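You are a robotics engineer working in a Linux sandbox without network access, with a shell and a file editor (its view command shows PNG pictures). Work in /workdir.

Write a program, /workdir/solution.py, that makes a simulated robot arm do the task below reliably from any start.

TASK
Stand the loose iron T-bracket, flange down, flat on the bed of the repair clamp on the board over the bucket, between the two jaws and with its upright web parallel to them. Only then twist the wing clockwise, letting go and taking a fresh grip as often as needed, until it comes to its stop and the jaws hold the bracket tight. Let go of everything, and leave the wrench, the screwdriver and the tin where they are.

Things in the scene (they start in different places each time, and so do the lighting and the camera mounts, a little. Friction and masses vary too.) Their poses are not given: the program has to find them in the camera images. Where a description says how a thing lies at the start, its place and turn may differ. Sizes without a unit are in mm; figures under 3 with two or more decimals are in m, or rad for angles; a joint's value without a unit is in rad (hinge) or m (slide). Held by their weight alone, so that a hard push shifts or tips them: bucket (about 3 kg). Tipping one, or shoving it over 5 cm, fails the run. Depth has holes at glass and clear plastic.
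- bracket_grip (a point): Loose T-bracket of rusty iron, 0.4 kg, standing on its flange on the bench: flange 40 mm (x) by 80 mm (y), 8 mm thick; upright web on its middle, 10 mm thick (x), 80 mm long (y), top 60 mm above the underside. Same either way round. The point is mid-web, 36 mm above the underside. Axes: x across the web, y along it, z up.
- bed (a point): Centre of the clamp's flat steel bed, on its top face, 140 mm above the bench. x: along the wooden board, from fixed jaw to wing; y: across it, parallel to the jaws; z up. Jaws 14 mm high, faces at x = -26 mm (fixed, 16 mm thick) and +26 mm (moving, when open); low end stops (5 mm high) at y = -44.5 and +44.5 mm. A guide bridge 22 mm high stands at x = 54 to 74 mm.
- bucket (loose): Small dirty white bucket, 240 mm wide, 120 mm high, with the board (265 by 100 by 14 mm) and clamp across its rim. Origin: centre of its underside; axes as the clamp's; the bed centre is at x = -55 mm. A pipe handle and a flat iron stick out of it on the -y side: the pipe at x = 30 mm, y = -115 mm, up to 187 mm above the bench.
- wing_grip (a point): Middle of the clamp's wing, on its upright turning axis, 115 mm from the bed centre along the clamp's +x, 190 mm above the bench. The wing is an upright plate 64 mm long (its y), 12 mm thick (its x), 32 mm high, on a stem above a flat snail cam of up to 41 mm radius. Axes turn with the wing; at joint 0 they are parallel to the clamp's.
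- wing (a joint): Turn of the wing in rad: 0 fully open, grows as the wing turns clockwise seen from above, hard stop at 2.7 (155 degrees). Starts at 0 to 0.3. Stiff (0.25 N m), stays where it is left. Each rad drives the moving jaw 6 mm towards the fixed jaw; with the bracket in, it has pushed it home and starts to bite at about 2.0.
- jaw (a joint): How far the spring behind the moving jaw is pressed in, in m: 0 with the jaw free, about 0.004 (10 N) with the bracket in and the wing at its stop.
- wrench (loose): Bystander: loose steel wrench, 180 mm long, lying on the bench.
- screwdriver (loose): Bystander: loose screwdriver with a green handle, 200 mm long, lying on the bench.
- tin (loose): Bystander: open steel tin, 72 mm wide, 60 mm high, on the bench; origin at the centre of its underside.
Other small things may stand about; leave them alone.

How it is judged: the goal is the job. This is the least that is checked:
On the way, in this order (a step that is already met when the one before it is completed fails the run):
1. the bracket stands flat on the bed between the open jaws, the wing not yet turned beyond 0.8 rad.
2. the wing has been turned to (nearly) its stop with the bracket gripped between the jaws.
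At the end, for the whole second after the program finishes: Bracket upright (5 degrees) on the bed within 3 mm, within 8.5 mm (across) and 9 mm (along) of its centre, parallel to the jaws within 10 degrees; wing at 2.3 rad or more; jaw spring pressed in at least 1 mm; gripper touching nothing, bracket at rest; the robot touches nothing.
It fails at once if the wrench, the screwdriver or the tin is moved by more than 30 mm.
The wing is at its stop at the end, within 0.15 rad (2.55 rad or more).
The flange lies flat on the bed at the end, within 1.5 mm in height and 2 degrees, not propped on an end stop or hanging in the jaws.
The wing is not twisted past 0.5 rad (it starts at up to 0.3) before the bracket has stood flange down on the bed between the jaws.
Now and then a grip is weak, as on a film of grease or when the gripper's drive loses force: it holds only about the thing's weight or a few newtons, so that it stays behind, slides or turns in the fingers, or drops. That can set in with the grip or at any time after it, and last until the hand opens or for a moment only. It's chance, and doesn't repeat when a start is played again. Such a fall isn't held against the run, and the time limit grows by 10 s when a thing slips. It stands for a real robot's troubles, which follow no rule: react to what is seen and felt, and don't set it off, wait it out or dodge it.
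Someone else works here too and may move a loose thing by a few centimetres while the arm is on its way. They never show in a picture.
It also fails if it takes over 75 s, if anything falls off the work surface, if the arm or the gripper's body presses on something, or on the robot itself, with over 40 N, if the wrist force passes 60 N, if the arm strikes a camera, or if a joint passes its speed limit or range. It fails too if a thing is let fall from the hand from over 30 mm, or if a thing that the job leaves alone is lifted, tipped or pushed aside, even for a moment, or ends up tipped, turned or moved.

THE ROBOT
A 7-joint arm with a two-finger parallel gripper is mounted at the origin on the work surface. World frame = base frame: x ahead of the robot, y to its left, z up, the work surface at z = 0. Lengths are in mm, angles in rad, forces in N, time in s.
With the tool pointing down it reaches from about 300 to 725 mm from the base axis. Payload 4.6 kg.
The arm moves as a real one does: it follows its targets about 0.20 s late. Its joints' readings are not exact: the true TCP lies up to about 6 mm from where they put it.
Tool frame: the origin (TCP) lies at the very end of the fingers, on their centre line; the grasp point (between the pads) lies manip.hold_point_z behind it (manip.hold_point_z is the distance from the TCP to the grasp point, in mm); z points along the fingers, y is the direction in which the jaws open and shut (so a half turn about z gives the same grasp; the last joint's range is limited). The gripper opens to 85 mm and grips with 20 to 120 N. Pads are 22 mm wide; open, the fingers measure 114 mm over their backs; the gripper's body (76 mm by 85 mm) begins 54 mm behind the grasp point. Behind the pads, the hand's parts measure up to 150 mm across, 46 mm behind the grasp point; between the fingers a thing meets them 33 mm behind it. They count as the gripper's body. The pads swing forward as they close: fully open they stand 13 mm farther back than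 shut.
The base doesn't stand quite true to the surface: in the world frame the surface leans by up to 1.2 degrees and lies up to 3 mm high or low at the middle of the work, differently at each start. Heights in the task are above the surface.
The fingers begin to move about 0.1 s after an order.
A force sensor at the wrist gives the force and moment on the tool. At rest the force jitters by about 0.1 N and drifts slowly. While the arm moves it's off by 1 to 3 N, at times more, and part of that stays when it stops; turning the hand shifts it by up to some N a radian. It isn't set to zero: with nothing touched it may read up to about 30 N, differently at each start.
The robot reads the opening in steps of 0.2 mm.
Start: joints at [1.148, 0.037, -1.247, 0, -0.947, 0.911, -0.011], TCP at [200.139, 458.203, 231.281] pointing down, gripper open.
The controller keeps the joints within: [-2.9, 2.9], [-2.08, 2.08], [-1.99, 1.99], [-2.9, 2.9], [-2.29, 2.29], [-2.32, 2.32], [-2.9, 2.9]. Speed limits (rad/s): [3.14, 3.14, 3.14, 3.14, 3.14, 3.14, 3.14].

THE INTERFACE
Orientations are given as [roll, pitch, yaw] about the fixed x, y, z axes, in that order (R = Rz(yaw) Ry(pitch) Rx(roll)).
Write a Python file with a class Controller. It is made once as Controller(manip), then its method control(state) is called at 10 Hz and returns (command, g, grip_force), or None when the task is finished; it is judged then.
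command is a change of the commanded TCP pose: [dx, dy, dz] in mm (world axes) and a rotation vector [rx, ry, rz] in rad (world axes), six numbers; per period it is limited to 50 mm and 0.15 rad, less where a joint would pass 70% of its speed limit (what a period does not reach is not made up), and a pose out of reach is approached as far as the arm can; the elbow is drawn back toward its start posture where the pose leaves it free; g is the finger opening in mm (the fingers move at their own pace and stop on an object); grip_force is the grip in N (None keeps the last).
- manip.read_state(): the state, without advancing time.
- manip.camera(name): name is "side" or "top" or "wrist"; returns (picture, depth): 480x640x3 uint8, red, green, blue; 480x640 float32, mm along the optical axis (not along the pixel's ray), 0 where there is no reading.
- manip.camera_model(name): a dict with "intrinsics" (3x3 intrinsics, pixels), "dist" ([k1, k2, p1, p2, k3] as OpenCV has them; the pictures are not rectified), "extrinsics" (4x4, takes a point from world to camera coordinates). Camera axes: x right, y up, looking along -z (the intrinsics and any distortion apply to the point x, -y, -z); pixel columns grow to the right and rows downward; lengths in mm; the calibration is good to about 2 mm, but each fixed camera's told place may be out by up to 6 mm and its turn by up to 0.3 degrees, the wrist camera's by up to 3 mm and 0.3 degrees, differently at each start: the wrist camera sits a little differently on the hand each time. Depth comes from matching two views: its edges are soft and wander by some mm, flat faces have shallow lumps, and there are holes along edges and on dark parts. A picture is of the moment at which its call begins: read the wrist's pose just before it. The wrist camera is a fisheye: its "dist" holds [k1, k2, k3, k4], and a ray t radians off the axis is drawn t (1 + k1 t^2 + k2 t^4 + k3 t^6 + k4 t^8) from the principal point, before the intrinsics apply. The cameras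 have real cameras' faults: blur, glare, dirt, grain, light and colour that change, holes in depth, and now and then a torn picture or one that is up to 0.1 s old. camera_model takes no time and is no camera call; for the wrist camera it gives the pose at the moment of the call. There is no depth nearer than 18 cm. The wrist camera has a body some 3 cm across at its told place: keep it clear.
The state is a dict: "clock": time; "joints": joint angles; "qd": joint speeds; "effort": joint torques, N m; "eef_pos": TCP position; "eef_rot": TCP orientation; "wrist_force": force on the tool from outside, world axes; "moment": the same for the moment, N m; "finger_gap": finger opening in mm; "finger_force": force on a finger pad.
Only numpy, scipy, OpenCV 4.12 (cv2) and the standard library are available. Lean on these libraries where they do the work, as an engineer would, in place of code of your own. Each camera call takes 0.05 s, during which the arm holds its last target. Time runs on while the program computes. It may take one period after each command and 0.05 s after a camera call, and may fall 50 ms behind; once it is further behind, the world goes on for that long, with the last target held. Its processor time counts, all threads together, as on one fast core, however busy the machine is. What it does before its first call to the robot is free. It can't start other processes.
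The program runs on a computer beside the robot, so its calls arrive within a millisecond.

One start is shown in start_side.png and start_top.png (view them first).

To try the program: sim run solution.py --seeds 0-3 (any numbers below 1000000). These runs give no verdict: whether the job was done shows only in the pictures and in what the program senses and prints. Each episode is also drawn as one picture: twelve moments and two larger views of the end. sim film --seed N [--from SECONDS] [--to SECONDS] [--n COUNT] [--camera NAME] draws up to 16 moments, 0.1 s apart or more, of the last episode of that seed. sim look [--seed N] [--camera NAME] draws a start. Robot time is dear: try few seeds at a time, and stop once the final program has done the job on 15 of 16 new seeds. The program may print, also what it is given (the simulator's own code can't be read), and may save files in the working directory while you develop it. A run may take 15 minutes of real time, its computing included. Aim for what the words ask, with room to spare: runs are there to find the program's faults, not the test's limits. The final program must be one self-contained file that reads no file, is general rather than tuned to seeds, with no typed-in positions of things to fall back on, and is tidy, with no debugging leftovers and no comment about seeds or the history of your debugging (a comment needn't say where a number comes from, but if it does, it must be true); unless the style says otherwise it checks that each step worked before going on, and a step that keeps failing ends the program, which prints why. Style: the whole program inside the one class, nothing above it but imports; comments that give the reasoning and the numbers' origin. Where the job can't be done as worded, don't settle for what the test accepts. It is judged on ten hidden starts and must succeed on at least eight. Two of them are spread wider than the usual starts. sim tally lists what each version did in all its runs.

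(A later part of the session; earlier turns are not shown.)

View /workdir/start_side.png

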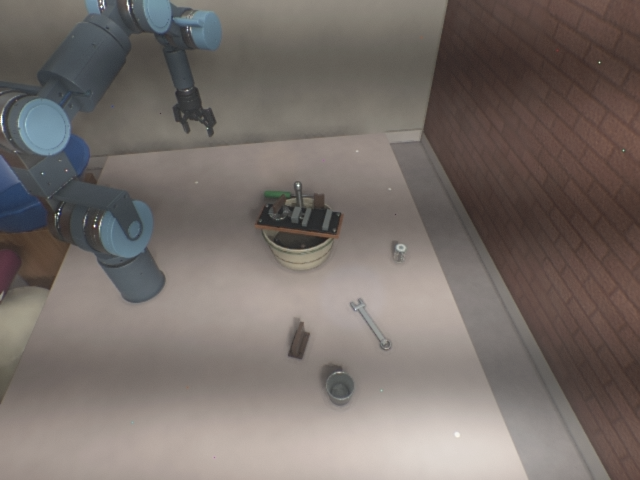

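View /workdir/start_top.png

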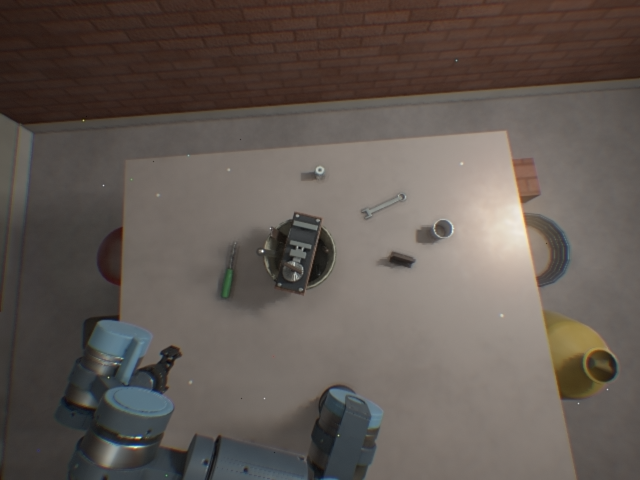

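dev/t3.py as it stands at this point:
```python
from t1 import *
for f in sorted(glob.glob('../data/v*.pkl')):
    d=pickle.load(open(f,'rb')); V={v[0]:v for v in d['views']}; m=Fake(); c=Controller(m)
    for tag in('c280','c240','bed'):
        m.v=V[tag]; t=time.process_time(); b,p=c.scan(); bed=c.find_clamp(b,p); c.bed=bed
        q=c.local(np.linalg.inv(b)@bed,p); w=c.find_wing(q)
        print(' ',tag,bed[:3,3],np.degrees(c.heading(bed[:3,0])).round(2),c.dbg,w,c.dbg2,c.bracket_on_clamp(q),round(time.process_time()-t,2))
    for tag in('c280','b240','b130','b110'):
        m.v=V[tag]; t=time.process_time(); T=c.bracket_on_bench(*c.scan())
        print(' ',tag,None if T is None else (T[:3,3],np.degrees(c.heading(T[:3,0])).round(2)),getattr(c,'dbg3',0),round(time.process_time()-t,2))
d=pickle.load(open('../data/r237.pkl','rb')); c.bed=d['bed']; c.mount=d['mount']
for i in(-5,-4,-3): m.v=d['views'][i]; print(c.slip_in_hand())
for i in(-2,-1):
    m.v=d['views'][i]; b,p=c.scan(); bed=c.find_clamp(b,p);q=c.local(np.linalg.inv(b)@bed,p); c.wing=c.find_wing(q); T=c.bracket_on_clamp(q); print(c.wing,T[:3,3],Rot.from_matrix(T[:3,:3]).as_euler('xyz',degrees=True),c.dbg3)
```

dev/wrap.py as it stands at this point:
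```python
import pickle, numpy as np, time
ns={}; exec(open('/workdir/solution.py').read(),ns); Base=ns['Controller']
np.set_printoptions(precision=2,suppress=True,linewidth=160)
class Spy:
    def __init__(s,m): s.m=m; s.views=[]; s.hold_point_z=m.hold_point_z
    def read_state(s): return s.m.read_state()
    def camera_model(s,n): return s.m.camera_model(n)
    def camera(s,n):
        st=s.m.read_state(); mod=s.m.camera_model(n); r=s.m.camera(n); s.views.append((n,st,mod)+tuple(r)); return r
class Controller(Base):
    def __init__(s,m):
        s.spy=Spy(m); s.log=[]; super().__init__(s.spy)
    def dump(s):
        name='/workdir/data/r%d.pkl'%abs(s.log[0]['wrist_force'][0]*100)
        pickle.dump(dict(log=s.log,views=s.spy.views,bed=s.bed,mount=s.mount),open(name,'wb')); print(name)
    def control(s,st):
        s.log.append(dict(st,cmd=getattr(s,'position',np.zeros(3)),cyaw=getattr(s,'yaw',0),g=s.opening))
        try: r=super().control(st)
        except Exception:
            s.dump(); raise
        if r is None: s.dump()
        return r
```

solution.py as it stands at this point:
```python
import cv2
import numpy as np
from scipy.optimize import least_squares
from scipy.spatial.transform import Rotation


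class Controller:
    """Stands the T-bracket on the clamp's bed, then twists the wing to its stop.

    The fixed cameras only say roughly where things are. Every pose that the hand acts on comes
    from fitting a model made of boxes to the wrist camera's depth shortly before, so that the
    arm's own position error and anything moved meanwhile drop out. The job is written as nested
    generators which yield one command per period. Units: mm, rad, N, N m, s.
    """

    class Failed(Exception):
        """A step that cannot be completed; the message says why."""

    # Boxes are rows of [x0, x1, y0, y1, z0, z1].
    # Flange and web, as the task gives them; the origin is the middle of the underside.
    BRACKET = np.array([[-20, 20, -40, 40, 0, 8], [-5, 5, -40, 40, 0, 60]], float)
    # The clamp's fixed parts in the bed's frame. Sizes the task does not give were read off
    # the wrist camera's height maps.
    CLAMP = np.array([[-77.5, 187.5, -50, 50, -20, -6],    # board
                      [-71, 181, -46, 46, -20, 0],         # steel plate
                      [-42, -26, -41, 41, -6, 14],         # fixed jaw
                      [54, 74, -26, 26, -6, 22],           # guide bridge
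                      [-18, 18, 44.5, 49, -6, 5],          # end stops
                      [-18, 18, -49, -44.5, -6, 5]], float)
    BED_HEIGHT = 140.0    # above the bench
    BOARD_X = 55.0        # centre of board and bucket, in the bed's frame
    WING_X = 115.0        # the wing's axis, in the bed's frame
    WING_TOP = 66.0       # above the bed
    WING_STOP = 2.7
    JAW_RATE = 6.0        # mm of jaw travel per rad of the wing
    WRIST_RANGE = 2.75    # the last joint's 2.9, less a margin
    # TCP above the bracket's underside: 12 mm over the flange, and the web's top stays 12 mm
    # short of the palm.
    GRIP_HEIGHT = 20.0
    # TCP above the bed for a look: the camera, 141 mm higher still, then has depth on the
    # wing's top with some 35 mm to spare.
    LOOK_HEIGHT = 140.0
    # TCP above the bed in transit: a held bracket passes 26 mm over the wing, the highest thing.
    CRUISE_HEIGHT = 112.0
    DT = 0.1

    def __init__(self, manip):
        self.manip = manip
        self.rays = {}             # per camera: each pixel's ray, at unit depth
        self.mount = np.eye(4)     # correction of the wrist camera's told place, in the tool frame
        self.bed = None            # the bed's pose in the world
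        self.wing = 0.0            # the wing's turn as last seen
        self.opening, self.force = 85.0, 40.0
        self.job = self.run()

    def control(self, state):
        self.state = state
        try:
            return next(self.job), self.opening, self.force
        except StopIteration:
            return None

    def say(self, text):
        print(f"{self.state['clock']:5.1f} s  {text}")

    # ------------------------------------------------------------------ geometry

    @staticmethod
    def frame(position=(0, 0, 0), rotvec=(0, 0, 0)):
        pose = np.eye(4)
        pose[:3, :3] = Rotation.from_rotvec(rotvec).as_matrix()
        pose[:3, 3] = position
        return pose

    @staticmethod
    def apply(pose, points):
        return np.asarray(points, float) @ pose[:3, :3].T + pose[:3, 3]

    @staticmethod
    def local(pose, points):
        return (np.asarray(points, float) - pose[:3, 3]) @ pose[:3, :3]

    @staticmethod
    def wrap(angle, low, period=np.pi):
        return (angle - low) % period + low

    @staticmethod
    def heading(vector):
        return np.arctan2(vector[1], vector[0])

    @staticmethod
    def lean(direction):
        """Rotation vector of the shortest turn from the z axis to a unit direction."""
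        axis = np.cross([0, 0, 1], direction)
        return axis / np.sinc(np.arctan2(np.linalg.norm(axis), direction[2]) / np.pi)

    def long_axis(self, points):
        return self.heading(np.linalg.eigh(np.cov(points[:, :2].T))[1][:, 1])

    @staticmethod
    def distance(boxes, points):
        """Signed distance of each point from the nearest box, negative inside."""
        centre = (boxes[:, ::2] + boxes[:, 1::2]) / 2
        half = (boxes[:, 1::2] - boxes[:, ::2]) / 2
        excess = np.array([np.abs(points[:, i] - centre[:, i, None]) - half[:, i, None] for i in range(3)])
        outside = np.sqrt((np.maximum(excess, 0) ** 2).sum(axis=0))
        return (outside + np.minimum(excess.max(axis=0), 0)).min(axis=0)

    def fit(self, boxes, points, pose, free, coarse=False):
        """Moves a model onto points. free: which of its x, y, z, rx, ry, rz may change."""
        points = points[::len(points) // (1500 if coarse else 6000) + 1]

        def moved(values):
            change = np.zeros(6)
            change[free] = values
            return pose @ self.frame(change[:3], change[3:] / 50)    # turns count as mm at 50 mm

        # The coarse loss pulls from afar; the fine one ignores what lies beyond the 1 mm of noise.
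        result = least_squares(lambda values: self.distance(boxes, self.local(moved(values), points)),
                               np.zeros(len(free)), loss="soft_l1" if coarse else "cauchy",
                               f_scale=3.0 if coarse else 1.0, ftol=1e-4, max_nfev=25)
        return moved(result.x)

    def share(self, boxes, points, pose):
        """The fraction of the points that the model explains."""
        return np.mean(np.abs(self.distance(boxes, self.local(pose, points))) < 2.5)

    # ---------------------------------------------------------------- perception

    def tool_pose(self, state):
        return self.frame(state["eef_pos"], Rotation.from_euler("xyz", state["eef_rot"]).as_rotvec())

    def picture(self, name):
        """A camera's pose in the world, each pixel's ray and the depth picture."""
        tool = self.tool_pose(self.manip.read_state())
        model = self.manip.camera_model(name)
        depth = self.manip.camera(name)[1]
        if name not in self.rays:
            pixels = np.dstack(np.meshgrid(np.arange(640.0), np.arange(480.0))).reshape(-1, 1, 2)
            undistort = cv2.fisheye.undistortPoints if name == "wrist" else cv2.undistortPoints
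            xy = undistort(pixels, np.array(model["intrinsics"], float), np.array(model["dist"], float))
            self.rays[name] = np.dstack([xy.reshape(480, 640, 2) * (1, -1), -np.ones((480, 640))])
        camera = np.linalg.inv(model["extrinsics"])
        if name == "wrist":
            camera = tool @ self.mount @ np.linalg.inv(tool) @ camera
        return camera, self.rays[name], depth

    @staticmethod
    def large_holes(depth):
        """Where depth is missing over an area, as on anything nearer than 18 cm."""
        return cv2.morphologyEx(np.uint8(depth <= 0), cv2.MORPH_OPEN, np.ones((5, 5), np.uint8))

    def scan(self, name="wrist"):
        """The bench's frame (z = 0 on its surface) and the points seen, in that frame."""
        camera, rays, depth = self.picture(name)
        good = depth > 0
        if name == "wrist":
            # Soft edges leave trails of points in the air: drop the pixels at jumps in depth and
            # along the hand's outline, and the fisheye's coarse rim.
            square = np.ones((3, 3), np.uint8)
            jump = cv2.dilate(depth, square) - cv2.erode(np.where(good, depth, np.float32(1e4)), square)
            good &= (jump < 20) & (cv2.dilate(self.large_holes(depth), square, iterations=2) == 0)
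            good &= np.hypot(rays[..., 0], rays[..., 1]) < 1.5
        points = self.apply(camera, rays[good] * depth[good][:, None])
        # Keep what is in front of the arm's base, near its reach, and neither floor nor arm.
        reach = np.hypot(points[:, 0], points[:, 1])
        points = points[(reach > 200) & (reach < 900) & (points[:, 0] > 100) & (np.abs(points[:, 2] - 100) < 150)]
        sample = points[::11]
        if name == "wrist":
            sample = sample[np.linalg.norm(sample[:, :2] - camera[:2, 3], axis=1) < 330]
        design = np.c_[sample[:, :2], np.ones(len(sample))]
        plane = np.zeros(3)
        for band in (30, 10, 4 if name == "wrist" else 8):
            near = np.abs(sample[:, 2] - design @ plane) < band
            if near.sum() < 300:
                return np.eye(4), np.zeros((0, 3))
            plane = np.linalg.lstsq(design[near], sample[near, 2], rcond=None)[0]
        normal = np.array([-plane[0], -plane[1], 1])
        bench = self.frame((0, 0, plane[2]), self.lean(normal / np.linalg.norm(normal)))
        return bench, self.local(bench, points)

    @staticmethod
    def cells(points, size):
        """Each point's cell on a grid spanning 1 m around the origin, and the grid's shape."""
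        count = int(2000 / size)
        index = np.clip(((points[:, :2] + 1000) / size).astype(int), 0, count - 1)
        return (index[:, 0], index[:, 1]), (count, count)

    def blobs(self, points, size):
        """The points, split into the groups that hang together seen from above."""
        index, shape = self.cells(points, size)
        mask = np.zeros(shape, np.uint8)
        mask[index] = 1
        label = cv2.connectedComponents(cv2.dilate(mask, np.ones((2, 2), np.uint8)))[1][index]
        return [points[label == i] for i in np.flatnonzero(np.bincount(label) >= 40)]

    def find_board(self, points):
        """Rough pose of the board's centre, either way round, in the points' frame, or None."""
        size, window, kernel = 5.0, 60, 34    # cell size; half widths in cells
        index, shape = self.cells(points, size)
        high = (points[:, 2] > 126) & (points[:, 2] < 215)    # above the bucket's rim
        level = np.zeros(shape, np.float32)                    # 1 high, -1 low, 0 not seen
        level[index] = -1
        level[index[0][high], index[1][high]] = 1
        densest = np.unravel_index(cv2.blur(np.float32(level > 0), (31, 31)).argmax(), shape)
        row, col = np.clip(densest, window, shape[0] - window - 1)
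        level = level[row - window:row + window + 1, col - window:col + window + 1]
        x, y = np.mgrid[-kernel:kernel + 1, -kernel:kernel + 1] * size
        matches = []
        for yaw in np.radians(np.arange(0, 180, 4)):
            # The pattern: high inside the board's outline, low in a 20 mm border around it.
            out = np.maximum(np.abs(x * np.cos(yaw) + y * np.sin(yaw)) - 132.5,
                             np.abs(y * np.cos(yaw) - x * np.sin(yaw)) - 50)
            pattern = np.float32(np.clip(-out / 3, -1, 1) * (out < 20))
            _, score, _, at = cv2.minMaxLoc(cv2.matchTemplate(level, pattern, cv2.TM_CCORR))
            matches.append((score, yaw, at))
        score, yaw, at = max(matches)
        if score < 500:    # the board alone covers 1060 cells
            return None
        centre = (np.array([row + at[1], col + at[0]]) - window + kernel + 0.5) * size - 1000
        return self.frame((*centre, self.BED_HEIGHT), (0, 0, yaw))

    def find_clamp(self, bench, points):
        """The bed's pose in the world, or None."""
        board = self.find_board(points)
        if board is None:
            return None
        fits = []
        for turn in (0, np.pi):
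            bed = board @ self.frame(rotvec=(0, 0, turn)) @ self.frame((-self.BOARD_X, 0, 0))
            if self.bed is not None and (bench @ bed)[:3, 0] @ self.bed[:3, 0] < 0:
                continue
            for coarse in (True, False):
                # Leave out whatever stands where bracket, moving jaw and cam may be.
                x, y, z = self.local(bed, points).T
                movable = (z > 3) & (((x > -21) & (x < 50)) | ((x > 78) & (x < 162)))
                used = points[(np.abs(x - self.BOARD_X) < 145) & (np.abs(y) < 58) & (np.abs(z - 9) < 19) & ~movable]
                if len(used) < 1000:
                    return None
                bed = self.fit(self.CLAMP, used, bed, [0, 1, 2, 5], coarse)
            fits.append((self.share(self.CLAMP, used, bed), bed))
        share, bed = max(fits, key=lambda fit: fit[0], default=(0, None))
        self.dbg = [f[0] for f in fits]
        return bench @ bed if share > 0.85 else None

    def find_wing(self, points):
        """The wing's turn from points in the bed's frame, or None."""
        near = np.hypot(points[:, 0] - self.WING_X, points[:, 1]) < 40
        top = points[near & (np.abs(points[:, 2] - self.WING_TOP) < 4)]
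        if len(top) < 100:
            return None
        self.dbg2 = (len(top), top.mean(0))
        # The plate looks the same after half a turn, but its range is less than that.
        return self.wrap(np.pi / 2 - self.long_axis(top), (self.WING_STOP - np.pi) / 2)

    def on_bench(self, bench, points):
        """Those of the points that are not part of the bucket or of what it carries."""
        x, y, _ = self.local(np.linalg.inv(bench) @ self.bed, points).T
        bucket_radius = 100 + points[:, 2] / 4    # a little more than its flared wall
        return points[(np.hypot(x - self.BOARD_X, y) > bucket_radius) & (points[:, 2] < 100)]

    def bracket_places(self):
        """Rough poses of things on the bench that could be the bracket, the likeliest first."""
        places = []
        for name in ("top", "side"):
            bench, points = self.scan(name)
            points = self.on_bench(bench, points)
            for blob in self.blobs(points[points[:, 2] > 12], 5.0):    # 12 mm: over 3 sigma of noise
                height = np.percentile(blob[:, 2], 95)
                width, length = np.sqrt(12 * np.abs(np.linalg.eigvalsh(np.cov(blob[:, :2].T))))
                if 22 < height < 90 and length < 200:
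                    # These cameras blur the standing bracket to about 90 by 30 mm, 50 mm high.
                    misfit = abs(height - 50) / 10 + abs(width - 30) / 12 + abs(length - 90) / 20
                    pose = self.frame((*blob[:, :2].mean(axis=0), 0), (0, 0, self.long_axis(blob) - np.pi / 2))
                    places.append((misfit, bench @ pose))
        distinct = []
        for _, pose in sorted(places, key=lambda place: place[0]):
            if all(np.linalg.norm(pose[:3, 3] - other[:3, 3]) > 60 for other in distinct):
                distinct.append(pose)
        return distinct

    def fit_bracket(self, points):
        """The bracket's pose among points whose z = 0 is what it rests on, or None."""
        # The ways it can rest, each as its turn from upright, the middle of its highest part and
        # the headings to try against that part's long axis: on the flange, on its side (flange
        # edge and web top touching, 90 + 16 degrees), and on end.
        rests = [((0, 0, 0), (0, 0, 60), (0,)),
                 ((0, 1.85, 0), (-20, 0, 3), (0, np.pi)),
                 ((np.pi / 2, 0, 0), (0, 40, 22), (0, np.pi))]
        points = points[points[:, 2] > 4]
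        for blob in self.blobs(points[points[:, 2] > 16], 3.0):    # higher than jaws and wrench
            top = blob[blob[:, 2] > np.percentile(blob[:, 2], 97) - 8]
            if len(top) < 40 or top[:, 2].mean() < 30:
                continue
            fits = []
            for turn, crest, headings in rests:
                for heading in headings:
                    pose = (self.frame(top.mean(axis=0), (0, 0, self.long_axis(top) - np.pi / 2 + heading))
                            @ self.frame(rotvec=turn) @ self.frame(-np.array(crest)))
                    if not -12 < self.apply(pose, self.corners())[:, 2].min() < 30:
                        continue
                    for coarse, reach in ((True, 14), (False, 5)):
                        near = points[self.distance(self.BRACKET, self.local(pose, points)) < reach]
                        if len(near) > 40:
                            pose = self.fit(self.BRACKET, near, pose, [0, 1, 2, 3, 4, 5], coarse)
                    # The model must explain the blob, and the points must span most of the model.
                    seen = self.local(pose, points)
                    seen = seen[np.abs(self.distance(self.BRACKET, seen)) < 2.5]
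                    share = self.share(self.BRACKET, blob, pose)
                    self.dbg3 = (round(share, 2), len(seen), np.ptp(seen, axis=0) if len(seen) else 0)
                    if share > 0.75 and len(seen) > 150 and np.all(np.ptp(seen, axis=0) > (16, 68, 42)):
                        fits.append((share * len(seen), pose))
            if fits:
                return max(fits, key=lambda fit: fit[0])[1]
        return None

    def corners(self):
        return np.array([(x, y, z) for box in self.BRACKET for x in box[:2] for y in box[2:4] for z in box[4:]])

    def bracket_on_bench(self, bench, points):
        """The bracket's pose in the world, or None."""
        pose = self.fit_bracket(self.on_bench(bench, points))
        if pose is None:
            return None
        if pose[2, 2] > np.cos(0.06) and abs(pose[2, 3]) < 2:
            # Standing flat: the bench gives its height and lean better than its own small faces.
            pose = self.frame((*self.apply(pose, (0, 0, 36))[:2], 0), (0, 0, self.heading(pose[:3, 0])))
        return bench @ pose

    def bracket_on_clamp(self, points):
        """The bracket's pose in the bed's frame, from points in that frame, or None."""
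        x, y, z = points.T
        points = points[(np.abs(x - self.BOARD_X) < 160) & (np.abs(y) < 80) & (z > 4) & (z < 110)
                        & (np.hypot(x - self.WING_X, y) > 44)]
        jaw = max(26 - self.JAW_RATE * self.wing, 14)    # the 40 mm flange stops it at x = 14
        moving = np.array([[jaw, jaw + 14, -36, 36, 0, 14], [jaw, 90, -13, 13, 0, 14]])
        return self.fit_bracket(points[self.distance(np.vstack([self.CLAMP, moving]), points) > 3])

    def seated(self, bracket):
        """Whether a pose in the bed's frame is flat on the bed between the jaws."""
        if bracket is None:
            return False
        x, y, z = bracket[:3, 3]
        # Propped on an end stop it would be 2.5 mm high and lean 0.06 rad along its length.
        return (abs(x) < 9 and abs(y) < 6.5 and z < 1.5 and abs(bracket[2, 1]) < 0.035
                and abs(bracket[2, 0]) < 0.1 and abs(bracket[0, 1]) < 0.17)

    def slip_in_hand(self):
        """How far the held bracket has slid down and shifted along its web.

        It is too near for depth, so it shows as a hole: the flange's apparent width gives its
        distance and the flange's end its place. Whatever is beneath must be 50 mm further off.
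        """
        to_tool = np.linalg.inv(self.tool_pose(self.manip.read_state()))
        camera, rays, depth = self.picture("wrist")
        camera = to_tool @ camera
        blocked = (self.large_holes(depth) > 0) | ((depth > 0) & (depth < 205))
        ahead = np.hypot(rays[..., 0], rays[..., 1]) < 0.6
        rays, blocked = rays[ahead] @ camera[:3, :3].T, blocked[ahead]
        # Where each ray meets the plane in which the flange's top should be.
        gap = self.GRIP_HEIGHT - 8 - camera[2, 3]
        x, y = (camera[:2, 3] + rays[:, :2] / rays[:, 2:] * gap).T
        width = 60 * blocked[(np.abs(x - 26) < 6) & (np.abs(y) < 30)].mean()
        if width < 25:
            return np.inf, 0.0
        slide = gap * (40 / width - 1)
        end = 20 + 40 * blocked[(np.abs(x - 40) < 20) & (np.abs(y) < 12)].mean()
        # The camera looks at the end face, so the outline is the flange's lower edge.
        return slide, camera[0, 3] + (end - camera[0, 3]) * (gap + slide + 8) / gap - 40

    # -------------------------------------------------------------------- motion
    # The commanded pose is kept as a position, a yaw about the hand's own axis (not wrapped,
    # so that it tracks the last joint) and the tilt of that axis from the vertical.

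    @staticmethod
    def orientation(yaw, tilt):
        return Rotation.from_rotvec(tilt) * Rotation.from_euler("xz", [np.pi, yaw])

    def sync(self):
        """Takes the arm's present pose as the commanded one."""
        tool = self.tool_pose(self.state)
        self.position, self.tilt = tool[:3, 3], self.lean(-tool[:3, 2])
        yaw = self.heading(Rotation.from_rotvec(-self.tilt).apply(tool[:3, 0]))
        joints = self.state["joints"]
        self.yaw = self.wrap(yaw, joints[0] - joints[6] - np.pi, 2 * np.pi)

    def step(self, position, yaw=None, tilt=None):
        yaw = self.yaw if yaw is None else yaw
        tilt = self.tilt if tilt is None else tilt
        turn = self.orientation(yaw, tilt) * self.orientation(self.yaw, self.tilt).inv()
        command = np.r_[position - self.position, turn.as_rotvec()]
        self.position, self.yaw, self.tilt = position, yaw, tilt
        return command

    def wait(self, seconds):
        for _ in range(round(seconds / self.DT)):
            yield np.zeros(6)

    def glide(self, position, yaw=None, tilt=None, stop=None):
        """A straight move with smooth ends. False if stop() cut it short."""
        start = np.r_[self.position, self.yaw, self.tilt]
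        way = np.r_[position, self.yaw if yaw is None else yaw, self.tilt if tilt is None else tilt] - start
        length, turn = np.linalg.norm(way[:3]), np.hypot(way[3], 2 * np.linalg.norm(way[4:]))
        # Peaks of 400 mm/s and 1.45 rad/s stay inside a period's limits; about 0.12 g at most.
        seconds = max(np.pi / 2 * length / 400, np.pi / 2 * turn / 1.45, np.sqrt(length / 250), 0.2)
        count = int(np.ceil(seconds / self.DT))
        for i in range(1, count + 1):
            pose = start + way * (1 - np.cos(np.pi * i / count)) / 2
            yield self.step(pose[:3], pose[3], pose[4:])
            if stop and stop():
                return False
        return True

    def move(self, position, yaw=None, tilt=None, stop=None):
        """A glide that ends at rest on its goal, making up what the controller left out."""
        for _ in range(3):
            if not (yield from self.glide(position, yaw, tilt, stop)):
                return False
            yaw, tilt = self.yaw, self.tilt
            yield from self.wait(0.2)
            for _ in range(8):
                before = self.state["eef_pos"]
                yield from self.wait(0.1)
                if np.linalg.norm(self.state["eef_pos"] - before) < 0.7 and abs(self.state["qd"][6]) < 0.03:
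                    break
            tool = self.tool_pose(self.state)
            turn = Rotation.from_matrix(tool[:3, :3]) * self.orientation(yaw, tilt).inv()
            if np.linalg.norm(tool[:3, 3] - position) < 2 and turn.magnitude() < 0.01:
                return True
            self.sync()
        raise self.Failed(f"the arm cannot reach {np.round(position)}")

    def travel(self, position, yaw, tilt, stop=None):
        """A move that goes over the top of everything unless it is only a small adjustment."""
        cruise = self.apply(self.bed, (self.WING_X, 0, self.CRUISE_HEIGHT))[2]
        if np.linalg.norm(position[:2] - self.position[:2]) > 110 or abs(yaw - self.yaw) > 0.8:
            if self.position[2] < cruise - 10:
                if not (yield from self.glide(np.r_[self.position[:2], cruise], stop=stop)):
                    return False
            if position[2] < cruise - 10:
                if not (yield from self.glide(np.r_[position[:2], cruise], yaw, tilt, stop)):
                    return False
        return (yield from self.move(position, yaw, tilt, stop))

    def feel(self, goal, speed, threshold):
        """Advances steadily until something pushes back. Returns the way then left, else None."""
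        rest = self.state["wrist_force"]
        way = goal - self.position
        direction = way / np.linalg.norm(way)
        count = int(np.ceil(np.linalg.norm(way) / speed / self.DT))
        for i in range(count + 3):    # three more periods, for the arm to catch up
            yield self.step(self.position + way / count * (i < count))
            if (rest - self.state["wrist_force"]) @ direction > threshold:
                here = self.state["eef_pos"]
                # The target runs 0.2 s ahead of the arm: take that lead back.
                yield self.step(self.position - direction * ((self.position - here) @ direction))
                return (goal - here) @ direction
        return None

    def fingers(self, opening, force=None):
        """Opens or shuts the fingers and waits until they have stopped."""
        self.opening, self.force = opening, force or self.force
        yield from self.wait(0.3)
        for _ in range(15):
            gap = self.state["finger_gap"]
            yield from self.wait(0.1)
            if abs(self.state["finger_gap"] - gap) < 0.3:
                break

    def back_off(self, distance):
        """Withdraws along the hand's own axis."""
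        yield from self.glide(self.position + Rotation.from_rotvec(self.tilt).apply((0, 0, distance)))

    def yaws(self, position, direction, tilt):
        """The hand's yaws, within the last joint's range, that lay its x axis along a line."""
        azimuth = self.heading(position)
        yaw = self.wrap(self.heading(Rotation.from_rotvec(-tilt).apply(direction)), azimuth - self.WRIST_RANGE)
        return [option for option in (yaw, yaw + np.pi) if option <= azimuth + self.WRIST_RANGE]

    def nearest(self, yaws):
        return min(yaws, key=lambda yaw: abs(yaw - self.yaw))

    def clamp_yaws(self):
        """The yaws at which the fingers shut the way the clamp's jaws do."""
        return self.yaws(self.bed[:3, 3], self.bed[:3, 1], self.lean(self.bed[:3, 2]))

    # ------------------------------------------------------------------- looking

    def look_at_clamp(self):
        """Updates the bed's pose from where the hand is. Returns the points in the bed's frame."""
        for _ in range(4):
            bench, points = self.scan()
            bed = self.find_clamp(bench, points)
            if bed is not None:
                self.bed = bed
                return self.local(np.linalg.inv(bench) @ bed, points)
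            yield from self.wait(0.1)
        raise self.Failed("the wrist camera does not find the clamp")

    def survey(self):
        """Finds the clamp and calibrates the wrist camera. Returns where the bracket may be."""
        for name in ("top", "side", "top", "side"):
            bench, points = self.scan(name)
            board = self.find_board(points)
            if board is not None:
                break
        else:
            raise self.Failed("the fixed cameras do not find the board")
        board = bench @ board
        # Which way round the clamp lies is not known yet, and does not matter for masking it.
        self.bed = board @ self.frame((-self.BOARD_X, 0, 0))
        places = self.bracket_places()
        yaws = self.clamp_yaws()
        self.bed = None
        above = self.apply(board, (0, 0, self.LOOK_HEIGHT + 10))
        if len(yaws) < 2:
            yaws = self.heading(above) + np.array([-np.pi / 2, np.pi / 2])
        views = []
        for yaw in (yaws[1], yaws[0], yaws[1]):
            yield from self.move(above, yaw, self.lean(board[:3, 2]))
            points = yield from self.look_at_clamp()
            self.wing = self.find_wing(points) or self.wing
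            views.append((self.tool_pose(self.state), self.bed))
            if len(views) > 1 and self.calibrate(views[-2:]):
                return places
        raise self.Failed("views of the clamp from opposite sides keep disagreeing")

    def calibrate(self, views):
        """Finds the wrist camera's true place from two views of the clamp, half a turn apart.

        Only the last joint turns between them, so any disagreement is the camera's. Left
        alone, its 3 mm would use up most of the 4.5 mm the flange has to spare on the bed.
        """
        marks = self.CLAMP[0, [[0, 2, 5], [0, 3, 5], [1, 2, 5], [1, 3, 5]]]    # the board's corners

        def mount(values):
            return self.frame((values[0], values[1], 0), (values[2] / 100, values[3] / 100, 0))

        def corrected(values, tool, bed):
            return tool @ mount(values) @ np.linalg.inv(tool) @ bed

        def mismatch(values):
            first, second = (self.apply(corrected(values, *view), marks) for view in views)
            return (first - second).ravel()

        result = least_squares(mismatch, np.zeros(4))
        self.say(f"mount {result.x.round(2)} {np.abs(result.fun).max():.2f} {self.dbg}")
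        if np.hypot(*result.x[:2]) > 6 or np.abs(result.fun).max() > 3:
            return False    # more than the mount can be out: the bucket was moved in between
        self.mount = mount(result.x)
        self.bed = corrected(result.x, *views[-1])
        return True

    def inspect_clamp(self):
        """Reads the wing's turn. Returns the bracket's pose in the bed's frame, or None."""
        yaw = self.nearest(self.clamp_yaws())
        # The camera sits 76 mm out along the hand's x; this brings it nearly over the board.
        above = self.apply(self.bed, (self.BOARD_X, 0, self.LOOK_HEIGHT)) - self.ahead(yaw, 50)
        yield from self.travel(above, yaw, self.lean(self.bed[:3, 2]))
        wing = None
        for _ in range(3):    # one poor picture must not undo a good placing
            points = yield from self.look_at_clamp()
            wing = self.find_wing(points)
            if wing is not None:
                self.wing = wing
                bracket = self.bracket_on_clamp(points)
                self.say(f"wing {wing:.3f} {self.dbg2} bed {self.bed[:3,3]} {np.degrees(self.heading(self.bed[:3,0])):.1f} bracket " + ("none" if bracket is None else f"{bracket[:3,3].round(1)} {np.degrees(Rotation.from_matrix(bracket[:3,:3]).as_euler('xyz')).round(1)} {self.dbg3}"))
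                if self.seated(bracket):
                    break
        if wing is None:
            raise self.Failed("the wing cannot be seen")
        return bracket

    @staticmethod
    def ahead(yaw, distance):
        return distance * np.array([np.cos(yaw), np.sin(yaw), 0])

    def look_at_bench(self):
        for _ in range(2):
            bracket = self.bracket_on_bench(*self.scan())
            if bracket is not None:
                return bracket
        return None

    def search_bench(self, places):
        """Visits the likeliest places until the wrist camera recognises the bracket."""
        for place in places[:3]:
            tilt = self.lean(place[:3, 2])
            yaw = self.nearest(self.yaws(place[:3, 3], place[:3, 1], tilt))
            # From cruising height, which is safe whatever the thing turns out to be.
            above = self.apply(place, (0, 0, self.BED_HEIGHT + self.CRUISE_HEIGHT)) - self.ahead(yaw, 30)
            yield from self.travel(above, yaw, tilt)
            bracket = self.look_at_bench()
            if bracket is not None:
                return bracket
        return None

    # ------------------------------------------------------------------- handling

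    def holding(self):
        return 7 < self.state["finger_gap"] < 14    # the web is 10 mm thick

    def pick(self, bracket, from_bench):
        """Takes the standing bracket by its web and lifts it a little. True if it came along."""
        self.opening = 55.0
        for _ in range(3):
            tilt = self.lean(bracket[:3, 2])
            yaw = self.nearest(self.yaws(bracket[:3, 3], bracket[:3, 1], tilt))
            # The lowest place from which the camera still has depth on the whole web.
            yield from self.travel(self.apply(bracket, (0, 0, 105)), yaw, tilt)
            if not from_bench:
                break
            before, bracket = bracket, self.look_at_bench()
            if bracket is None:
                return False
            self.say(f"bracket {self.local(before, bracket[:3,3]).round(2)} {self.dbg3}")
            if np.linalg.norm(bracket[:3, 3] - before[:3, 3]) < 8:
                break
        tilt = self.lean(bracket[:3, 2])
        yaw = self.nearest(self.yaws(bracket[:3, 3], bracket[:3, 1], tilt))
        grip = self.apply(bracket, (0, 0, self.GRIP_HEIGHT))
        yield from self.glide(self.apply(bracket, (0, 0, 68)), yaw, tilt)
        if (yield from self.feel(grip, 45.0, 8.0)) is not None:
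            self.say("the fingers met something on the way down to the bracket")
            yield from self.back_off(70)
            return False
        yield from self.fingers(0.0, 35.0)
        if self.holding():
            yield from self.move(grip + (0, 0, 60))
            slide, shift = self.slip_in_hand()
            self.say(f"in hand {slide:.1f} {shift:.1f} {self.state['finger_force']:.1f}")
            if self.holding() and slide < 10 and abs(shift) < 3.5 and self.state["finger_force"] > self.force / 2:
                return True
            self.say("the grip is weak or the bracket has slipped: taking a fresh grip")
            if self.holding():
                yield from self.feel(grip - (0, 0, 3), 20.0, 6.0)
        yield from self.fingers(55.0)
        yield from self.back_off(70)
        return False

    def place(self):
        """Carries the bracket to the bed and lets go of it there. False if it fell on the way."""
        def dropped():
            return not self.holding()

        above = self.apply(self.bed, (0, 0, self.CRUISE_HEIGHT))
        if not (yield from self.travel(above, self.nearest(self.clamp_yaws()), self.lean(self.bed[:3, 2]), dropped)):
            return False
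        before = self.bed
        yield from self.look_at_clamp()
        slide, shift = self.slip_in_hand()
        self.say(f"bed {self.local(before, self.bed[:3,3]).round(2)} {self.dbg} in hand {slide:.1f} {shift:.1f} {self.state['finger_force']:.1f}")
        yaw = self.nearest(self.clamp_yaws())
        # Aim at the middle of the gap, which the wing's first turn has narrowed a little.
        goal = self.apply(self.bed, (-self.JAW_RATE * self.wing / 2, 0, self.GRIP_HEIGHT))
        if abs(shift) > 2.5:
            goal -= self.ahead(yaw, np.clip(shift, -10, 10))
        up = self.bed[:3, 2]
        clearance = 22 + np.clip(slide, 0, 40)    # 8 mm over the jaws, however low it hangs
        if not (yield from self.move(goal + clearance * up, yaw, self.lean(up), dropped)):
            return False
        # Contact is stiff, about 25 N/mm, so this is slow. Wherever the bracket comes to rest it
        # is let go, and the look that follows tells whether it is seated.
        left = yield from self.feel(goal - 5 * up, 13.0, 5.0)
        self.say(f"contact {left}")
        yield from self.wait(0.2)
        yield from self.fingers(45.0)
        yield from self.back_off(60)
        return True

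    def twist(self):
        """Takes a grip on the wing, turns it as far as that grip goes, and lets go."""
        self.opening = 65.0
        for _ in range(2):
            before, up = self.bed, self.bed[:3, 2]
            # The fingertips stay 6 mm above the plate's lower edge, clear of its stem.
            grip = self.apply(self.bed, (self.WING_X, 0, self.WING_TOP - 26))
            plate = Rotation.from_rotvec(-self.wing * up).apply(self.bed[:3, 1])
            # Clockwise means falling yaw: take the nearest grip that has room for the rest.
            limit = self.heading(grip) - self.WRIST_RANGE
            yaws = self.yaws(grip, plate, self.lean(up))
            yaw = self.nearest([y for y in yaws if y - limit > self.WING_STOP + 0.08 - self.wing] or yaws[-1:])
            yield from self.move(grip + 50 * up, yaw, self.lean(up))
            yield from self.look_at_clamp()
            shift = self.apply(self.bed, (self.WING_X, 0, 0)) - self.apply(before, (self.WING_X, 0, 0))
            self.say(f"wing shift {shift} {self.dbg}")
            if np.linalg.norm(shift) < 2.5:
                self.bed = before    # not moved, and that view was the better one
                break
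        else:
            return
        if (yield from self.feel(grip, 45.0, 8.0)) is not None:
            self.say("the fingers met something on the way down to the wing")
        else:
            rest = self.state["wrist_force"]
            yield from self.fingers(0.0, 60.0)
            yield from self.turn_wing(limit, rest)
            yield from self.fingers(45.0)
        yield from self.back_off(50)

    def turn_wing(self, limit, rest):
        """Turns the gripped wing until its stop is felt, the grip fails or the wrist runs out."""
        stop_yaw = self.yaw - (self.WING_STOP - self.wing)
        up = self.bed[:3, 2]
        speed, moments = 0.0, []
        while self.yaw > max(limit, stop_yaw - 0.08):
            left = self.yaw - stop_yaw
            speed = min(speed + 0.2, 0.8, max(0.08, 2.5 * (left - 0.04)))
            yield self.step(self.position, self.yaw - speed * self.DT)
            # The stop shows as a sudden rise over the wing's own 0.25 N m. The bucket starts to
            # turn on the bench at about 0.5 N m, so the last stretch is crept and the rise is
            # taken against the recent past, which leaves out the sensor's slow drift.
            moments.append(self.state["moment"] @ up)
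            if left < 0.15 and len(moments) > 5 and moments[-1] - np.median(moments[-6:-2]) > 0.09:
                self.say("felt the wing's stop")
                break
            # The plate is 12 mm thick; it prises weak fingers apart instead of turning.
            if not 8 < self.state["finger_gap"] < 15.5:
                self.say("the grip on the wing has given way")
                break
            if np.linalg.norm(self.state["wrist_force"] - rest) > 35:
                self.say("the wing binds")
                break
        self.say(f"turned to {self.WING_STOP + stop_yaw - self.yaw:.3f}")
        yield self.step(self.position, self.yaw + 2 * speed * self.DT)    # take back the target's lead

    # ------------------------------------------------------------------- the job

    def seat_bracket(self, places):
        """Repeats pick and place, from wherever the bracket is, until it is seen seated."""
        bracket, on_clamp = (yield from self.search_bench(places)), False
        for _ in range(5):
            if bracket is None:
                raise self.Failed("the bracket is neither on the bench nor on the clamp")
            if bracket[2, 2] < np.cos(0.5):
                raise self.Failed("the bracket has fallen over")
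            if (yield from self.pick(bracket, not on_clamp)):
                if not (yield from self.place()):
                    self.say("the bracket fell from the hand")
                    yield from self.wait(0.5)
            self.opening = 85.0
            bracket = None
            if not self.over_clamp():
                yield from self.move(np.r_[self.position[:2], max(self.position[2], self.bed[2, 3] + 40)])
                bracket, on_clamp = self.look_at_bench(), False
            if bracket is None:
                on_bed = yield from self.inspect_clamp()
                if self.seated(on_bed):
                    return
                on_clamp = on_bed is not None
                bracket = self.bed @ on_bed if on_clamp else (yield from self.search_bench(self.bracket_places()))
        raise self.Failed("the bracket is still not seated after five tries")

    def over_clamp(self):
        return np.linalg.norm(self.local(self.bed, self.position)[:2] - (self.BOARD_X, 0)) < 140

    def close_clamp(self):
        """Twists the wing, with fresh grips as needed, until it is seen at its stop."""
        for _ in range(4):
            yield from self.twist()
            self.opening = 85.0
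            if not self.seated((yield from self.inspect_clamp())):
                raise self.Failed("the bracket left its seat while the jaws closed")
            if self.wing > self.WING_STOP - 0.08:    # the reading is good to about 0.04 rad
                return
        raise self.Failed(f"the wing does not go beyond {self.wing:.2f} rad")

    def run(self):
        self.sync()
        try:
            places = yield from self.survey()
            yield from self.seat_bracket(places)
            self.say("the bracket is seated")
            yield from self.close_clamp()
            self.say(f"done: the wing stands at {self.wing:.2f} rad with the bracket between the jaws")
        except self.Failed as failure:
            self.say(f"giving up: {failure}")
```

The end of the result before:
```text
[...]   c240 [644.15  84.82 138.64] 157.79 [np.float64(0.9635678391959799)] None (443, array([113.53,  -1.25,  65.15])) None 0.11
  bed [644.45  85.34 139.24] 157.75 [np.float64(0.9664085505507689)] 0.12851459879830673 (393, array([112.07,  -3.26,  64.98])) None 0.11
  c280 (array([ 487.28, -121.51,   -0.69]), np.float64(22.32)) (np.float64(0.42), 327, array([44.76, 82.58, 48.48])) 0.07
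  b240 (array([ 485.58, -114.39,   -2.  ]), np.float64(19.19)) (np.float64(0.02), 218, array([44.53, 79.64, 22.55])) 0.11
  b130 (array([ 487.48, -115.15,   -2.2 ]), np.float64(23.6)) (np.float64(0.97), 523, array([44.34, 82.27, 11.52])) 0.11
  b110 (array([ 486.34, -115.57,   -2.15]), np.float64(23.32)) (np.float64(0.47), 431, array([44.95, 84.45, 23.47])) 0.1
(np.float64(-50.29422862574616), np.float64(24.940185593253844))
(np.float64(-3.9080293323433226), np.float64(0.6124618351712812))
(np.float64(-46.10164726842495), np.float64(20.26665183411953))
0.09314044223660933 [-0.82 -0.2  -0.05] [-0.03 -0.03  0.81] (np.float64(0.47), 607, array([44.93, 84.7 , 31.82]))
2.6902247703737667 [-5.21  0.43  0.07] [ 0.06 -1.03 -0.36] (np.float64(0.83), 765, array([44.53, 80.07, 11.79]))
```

```bash
cd /workdir; python3 - <<'E'
s=open('solution.py').read()
a=s.index("        pose = self.fit_bracket(self.on_bench(bench, points))"); b=s.index("    def bracket_on_clamp")
s=s[:a]+'''        points = self.on_bench(bench, points)
        pose = self.fit_bracket(points)
        if pose is None:
            return None
        if pose[2, 2] > np.cos(0.2):
            # If it stands flat, the bench gives its height and lean better than its small faces do.
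            near = points[(points[:, 2] > 4) & (self.distance(self.BRACKET, self.local(pose, points)) < 5)]
            flat = self.frame((*self.apply(pose, (0, 0, 50))[:2], 0), (0, 0, self.heading(pose[:3, 0])))
            flat = self.fit(self.BRACKET, near, flat, [0, 1, 5])
            if self.share(self.BRACKET, near, flat) > self.share(self.BRACKET, near, pose) - 0.05:
                pose = flat
        return bench @ pose

'''+s[b:]
s=s.replace('''            fits.append((self.share(self.CLAMP, used, bed), bed))
''','''            # The plate fits either way round; the raised parts decide.
            raised = used[self.local(bed, used)[:, 2] > 8]
            if len(raised) > 100:
                fits.append((self.share(self.CLAMP, raised, bed), bed))
''').replace("if share > 0.85 else None","if share > 0.6 else None")
s=s.replace("slide < 10","slide < 6").replace("clearance = 22 +","clearance = 24 +")
s=s.replace('''                    self.dbg3 = (round(share, 2), len(seen), np.ptp(seen, axis=0) if len(seen) else 0)
''','').replace('''                        fits.append((share * len(seen), pose))
''','''                        fits.append((share * len(seen), pose))
                        self.dbg3 = (float(round(share, 2)), len(seen), np.ptp(seen, axis=0))
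''').replace("self.dbg = [f[0] for f in fits]","self.dbg = np.array([f[0] for f in fits])")
open('solution.py','w').write(s)
E
cd dev; OMP_NUM_THREADS=1 python3 t3.py
```

```text
  c280 [621.93 217.4  131.64] -159.66 [0.66 0.97] 0.08339741932023781 (396, array([114.44,  -0.96,  65.53])) None 0.18
  c240 [621.53 217.64 131.73] -159.66 [0.97] 0.11815967634634061 (256, array([115.17,  12.9 ,  65.56])) None 0.11
  bed [621.82 217.46 132.16] -159.4 [0.97] 0.05671218908920039 (364, array([113.12,  -4.55,  65.11])) None 0.12
  c280 None 0 0.03
  b240 (array([ 470.33, -329.24,   -5.04]), np.float64(46.19)) (0.97, 621, array([43.98, 81.99, 58.35])) 0.1
  b130 (array([ 470.87, -329.69,   -4.59]), np.float64(47.09)) (0.99, 1571, array([42.73, 82.74, 57.97])) 0.13
  b110 (array([ 470.72, -330.34,   -4.27]), np.float64(48.22)) (0.98, 1708, array([43.45, 83.09, 57.84])) 0.14
  c280 [499.1  144.67 135.06] 161.17 [0.95 0.63] 0.0747141211966098 (417, array([113.88,  -2.03,  65.17])) None 0.22
  c240 [499.09 145.22 135.12] 161.07 [0.95] 0.12846611439786693 (247, array([114.77,  17.46,  65.4 ])) None 0.13
  bed [498.97 145.12 135.21] 161.08 [0.96] 0.06399402510242158 (364, array([112.85,  -2.5 ,  64.99])) None 0.13
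  c280 (array([ 449.31, -159.3 ,   -7.8 ]), np.float64(-38.72)) (0.98, 455, array([42.71, 84.19, 56.5 ])) 0.09
  b240 (array([ 447.87, -156.46,   -9.38]), np.float64(-40.3)) (0.85, 699, array([43.28, 84.56, 58.05])) 0.13
  b130 (array([ 463.97, -164.36,   -9.24]), np.float64(-37.93)) (0.98, 1546, array([42.83, 84.08, 58.36])) 0.13
  b110 (array([ 464.36, -164.23,   -9.02]), np.float64(-39.54)) (0.98, 1614, array([43.19, 82.76, 58.07])) 0.12
  c280 [606.76  42.76 134.17] -176.28 [0.61 0.97] 0.07227492760052967 (425, array([113.72,  -0.74,  65.04])) None 0.18
  c240 [606.78  42.73 134.14] -176.3 [0.96] 0.20889275547412756 (220, array([114.56,  16.8 ,  65.16])) None 0.12
  bed [606.61  42.82 134.61] -176.22 [0.97] 0.09682510764722552 (358, array([111.99,  -3.01,  64.73])) None 0.12
  c280 None 0 0.09
  b240 (array([ 419.  , -196.2 ,   -9.69]), np.float64(-9.58)) (0.91, 685, array([42.07, 83.9 , 57.99])) 0.1
  b130 (array([ 417.9 , -194.27,   -9.7 ]), np.float64(-10.91)) (1.0, 1488, array([42.62, 82.71, 58.14])) 0.11
  b110 (array([ 417.55, -194.37,   -9.59]), np.float64(-9.67)) (0.97, 1681, array([42.86, 82.64, 57.73])) 0.12
  c280 [643.91  85.12 138.75] 157.97 [0.98 0.6 ] 0.1343373319374741 (443, array([113.53,  -1.25,  65.15])) None 0.2
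  c240 [644.15  84.82 138.64] 157.79 [0.97] None (443, array([113.53,  -1.25,  65.15])) None 0.13
  bed [644.45  85.34 139.24] 157.75 [0.97] 0.12851459879830673 (393, array([112.07,  -3.26,  64.98])) None 0.12
  c280 (array([ 487.38, -121.81,   -0.7 ]), np.float64(22.41)) (0.97, 562, array([39.68, 83.97, 56.62])) 0.1
  b240 (array([ 485.55, -114.62,   -2.  ]), np.float64(19.27)) (0.93, 682, array([42.65, 83.78, 57.65])) 0.14
  b130 (array([ 487.3 , -115.12,   -2.19]), np.float64(23.76)) (0.98, 1613, array([41.93, 83.45, 57.94])) 0.14
  b110 (array([ 486.32, -115.54,   -2.15]), np.float64(23.28)) (0.97, 1788, array([42.27, 83.05, 57.79])) 0.12
(np.float64(-50.29422862574616), np.float64(24.940185593253844))
(np.float64(-3.9080293323433226), np.float64(0.6124618351712812))
(np.float64(-46.10164726842495), np.float64(20.26665183411953))
0.09314044223660933 [-0.82 -0.2  -0.05] [-0.03 -0.03  0.81] (1.0, 1633, array([42.48, 83.69, 57.83]))
2.6902247703737667 [-5.21  0.43  0.07] [ 0.06 -1.03 -0.36] (1.0, 1384, array([23.14, 81.66, 57.73]))
```

```bash
cd /workdir; sed -i 's/if share > 0.6 else None/if share > 0.8 else None/; s/np.all(np.ptp(seen, axis=0) > (16, 68, 42))/np.all(np.ptp(seen[:, 1:], axis=0) > (68, 42))/' solution.py; sim run dev/wrap.py --seeds 2-7
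```

```text
seed 2: ran (36.31 s, 0.11 s of it while the program computed)
  peaks (forces smoothed over 0.04 s; joint_speed as a share of its limit): {'wrist_N': 23.08, 'joint_speed': 0.45}; upsets: ['bracket was moved 19 mm at 8.3 s']
  printed:
      6.0 s  mount [ 3.73 -0.71  0.34  0.11] 1.20 [0.97]
      9.1 s  bracket [18.88  4.45  0.33] (0.99, 1795, array([42.54, 83.74, 57.52]))
      9.8 s  bracket [ 0.67 -0.39  0.08] (0.99, 1877, array([42.7 , 83.25, 58.04]))
     13.3 s  in hand -5.8 0.5 34.0
     16.1 s  bed [ 0.1  -0.03  0.14] [0.95] in hand -7.3 0.5 34.0
     19.4 s  contact 5.351989587259855
     21.6 s  wing 0.050 (487, array([113.76,   1.3 ,  65.33])) bed [499.6  148.66 135.36] 161.5 bracket [-0.9 -0.3  0. ] [ 0.1 -0.2  0.3] (1.0, 1665, array([42.52, 82.06, 58.06]))
     21.6 s  the bracket is seated
     25.4 s  wing shift [ 0.04  0.87 -0.15] [0.93]
     32.6 s  felt the wing's stop
     32.6 s  turned to 2.723
     34.9 s  wing 2.692 (439, array([113.19,   2.75,  65.32])) bed [500.25 147.68 135.35] 161.0 bracket [-5.1 -0.7 -0. ] [ 0.1 -0.6  0.5] (0.97, 1565, array([27.74, 83.26, 58.39]))
     34.9 s  done: the wing stands at 2.69 rad with the bracket between the jaws
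    /workdir/data/r58.pkl
seed 3: ran (35.99 s, 0.24 s of it while the program computed)
  peaks (forces smoothed over 0.04 s; joint_speed as a share of its limit): {'wrist_N': 22.27, 'joint_speed': 0.47}; upsets: ['bracket was moved 25 mm at 7.6 s']
  printed:
      6.7 s  mount [ 1.33 -0.35 -0.15  0.23] 0.96 [0.95]
      9.7 s  bracket [ 0.55  0.81 -0.02] (1.0, 1830, array([42.1 , 82.84, 58.01]))
     13.2 s  in hand -0.5 0.4 34.0
     15.8 s  bed [-0.26  0.14  0.16] [0.95] in hand -1.8 0.6 34.0
     19.1 s  contact 5.342091460350187
     21.4 s  wing 0.091 (445, array([113.59,   0.64,  65.19])) bed [606.88  43.28 134.6 ] -176.2 bracket [-1.1 -0.4 -0.1] [ 0.2 -0.5  0.9] (1.0, 1624, array([42.66, 83.21, 58.13]))
     21.4 s  the bracket is seated
     25.1 s  wing shift [ 0.13  1.18 -0.25] [0.92]
     32.3 s  felt the wing's stop
     32.3 s  turned to 2.727
     34.6 s  wing 2.718 (440, array([112.92,   2.16,  65.26])) bed [607.08  43.63 134.67] -176.0 bracket [-5.9 -0.4 -0. ] [-0.2 -0.4  0.5] (1.0, 1548, array([27.13, 83.6 , 58.11]))
     34.6 s  done: the wing stands at 2.72 rad with the bracket between the jaws
    /workdir/data/r720.pkl
seed 4: ran (36.04 s, 0.19 s of it while the program computed)
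  peaks (forces smoothed over 0.04 s; joint_speed as a share of its limit): {'wrist_N': 28.22, 'joint_speed': 0.45}
  printed:
      6.7 s  mount [ 0.56 -0.15 -0.05  0.25] 0.85 [0.96]
      9.8 s  bracket [-0.54  0.34 -0.4 ] (0.97, 1769, array([42.6 , 82.54, 57.75]))
     13.3 s  in hand -2.9 0.4 35.3
     16.0 s  bed [ 0.17 -0.09  0.1 ] [0.95] in hand -5.0 0.9 35.3
     19.3 s  contact 5.325080498959395
     21.6 s  wing 0.177 (447, array([113.97,   0.49,  65.16])) bed [591.42  11.84 135.43] 160.9 bracket [-0.5 -0.4 -0.2] [-0.2 -0.5 -0.3] (0.99, 1635, array([43.01, 83.61, 58.14]))
     21.6 s  the bracket is seated
     25.3 s  wing shift [-0.25  0.49 -0.36] [0.92]
     32.3 s  felt the wing's stop
     32.3 s  turned to 2.728
     34.6 s  wing 2.690 (433, array([113.33,   1.5 ,  65.16])) bed [591.64  11.93 135.39] 161.2 bracket [-5.3  0.1 -0.2] [ 0.1 -0.5 -0.4] (0.98, 1506, array([27.12, 83.13, 57.99]))
     34.6 s  done: the wing stands at 2.69 rad with the bracket between the jaws
    /workdir/data/r1778.pkl
seed 5: ran (37.23 s, 0.28 s of it while the program computed)
  peaks (forces smoothed over 0.04 s; joint_speed as a share of its limit): {'wrist_N': 20.07, 'joint_speed': 0.46}
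  printed:
      6.2 s  mount [-1.12 -0.9   0.15  0.11] 0.94 [0.97]
      9.9 s  bracket [-0.14 -0.72 -0.76] (0.98, 1597, array([40.58, 82.5 , 57.48]))
     13.4 s  in hand -5.3 0.5 34.0
     16.7 s  bed [-0.12 -0.16 -0.13] [0.96] in hand -4.5 0.7 34.0
     20.0 s  contact 5.269686316274491
     22.3 s  wing 0.027 (416, array([112.62,   1.7 ,  64.87])) bed [574.36 183.94 137.15] 170.1 bracket [-0.4  1.  -0.2] [ 0.2 -0.5 -0. ] (0.99, 1578, array([42.72, 83.7 , 57.75]))
     22.3 s  the bracket is seated
     26.1 s  wing shift [ 0.33 -0.07 -0.56] [0.93]
     33.5 s  felt the wing's stop
     33.5 s  turned to 2.737
     35.8 s  wing 2.692 (418, array([113.03,   1.61,  65.03])) bed [574.49 183.06 137.28] 169.0 bracket [-4.8 -1.1 -0.3] [ 0.4 -1.4 -0.1] (0.99, 1471, array([24.53, 83.14, 58.06]))
     35.8 s  done: the wing stands at 2.69 rad with the bracket between the jaws
    /workdir/data/r364.pkl
seed 6: ran (36.15 s, 0.2 s of it while the program computed)
  peaks (forces smoothed over 0.04 s; joint_speed as a share of its limit): {'wrist_N': 16.51, 'joint_speed': 0.46}
  printed:
      7.1 s  mount [ 1.45 -0.76 -0.1   0.25] 0.30 [0.96]
     10.0 s  bracket [-1.59 -0.37  0.64] (0.99, 1872, array([41.34, 83.63, 57.64]))
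     13.4 s  in hand -4.1 1.1 34.1
     15.9 s  bed [-0.05 -0.33  0.41] [0.96] in hand -1.2 0.3 34.1
     19.3 s  contact 4.754937612679899
     21.7 s  wing 0.115 (482, array([114.  ,   2.69,  65.39])) bed [685.84 -11.61 135.79] 174.2 bracket [-0.2 -1.2 -0.1] [ 0.  -0.4  0.8] (1.0, 1676, array([44.66, 83.49, 58.13]))
     21.7 s  the bracket is seated
     25.4 s  wing shift [ 0.49  0.15 -0.11] [0.92]
     32.4 s  felt the wing's stop
     32.4 s  turned to 2.721
     34.7 s  wing 2.713 (481, array([113.04,   2.15,  65.56])) bed [685.68 -13.1  135.75] 173.5 bracket [-5.7 -0.8  0.1] [ 0.1 -0.4  0.6] (1.0, 1559, array([27.06, 81.8 , 58.21]))
     34.7 s  done: the wing stands at 2.71 rad with the bracket between the jaws
    /workdir/data/r816.pkl
seed 7: ran (34.34 s, 0.19 s of it while the program computed)
  peaks (forces smoothed over 0.04 s; joint_speed as a share of its limit): {'wrist_N': 20.75, 'joint_speed': 0.57}
  printed:
      6.5 s  mount [1.36 0.56 0.16 0.42] 1.00 [0.96]
     10.2 s  bracket [ 0.84 -1.    0.72] (0.98, 1824, array([43.84, 83.85, 58.19]))
     13.6 s  in hand -4.9 1.3 34.2
     16.7 s  bed [0.68 0.58 0.33] [0.96] in hand -3.7 1.1 34.2
     20.0 s  contact 5.214883950195643
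     22.4 s  wing 0.310 (442, array([114.27,  -1.18,  65.47])) bed [603.81 115.47 137.4 ] 167.5 bracket [-0.7 -0.5 -0.1] [ 0.  -0.4 -0.2] (1.0, 1598, array([42.91, 83.06, 58.07]))
     22.4 s  the bracket is seated
     23.7 s  wing shift [ 0.35 -0.26  0.16] [0.93]
     30.6 s  felt the wing's stop
     30.6 s  turned to 2.733
     32.9 s  wing 2.702 (450, array([113.92,   1.62,  65.57])) bed [605.03 114.36 137.63] 166.9 bracket [-5.4 -1.   0. ] [ 0.3 -0.6  0.6] (1.0, 1371, array([26.4 , 82.31, 57.96]))
     32.9 s  done: the wing stands at 2.70 rad with the bracket between the jaws
    /workdir/data/r426.pkl
seed 2 drawn, picture: /workdir/pics/film_18_2.png
seed 3 drawn, picture: /workdir/pics/film_18_3.png
seed 4 drawn, picture: /workdir/pics/film_18_4.png
seed 5 drawn, picture: /workdir/pics/film_18_5.png
seed 6 drawn, picture: /workdir/pics/film_18_6.png
seed 7 drawn, picture: /workdir/pics/film_18_7.png
6 run
```

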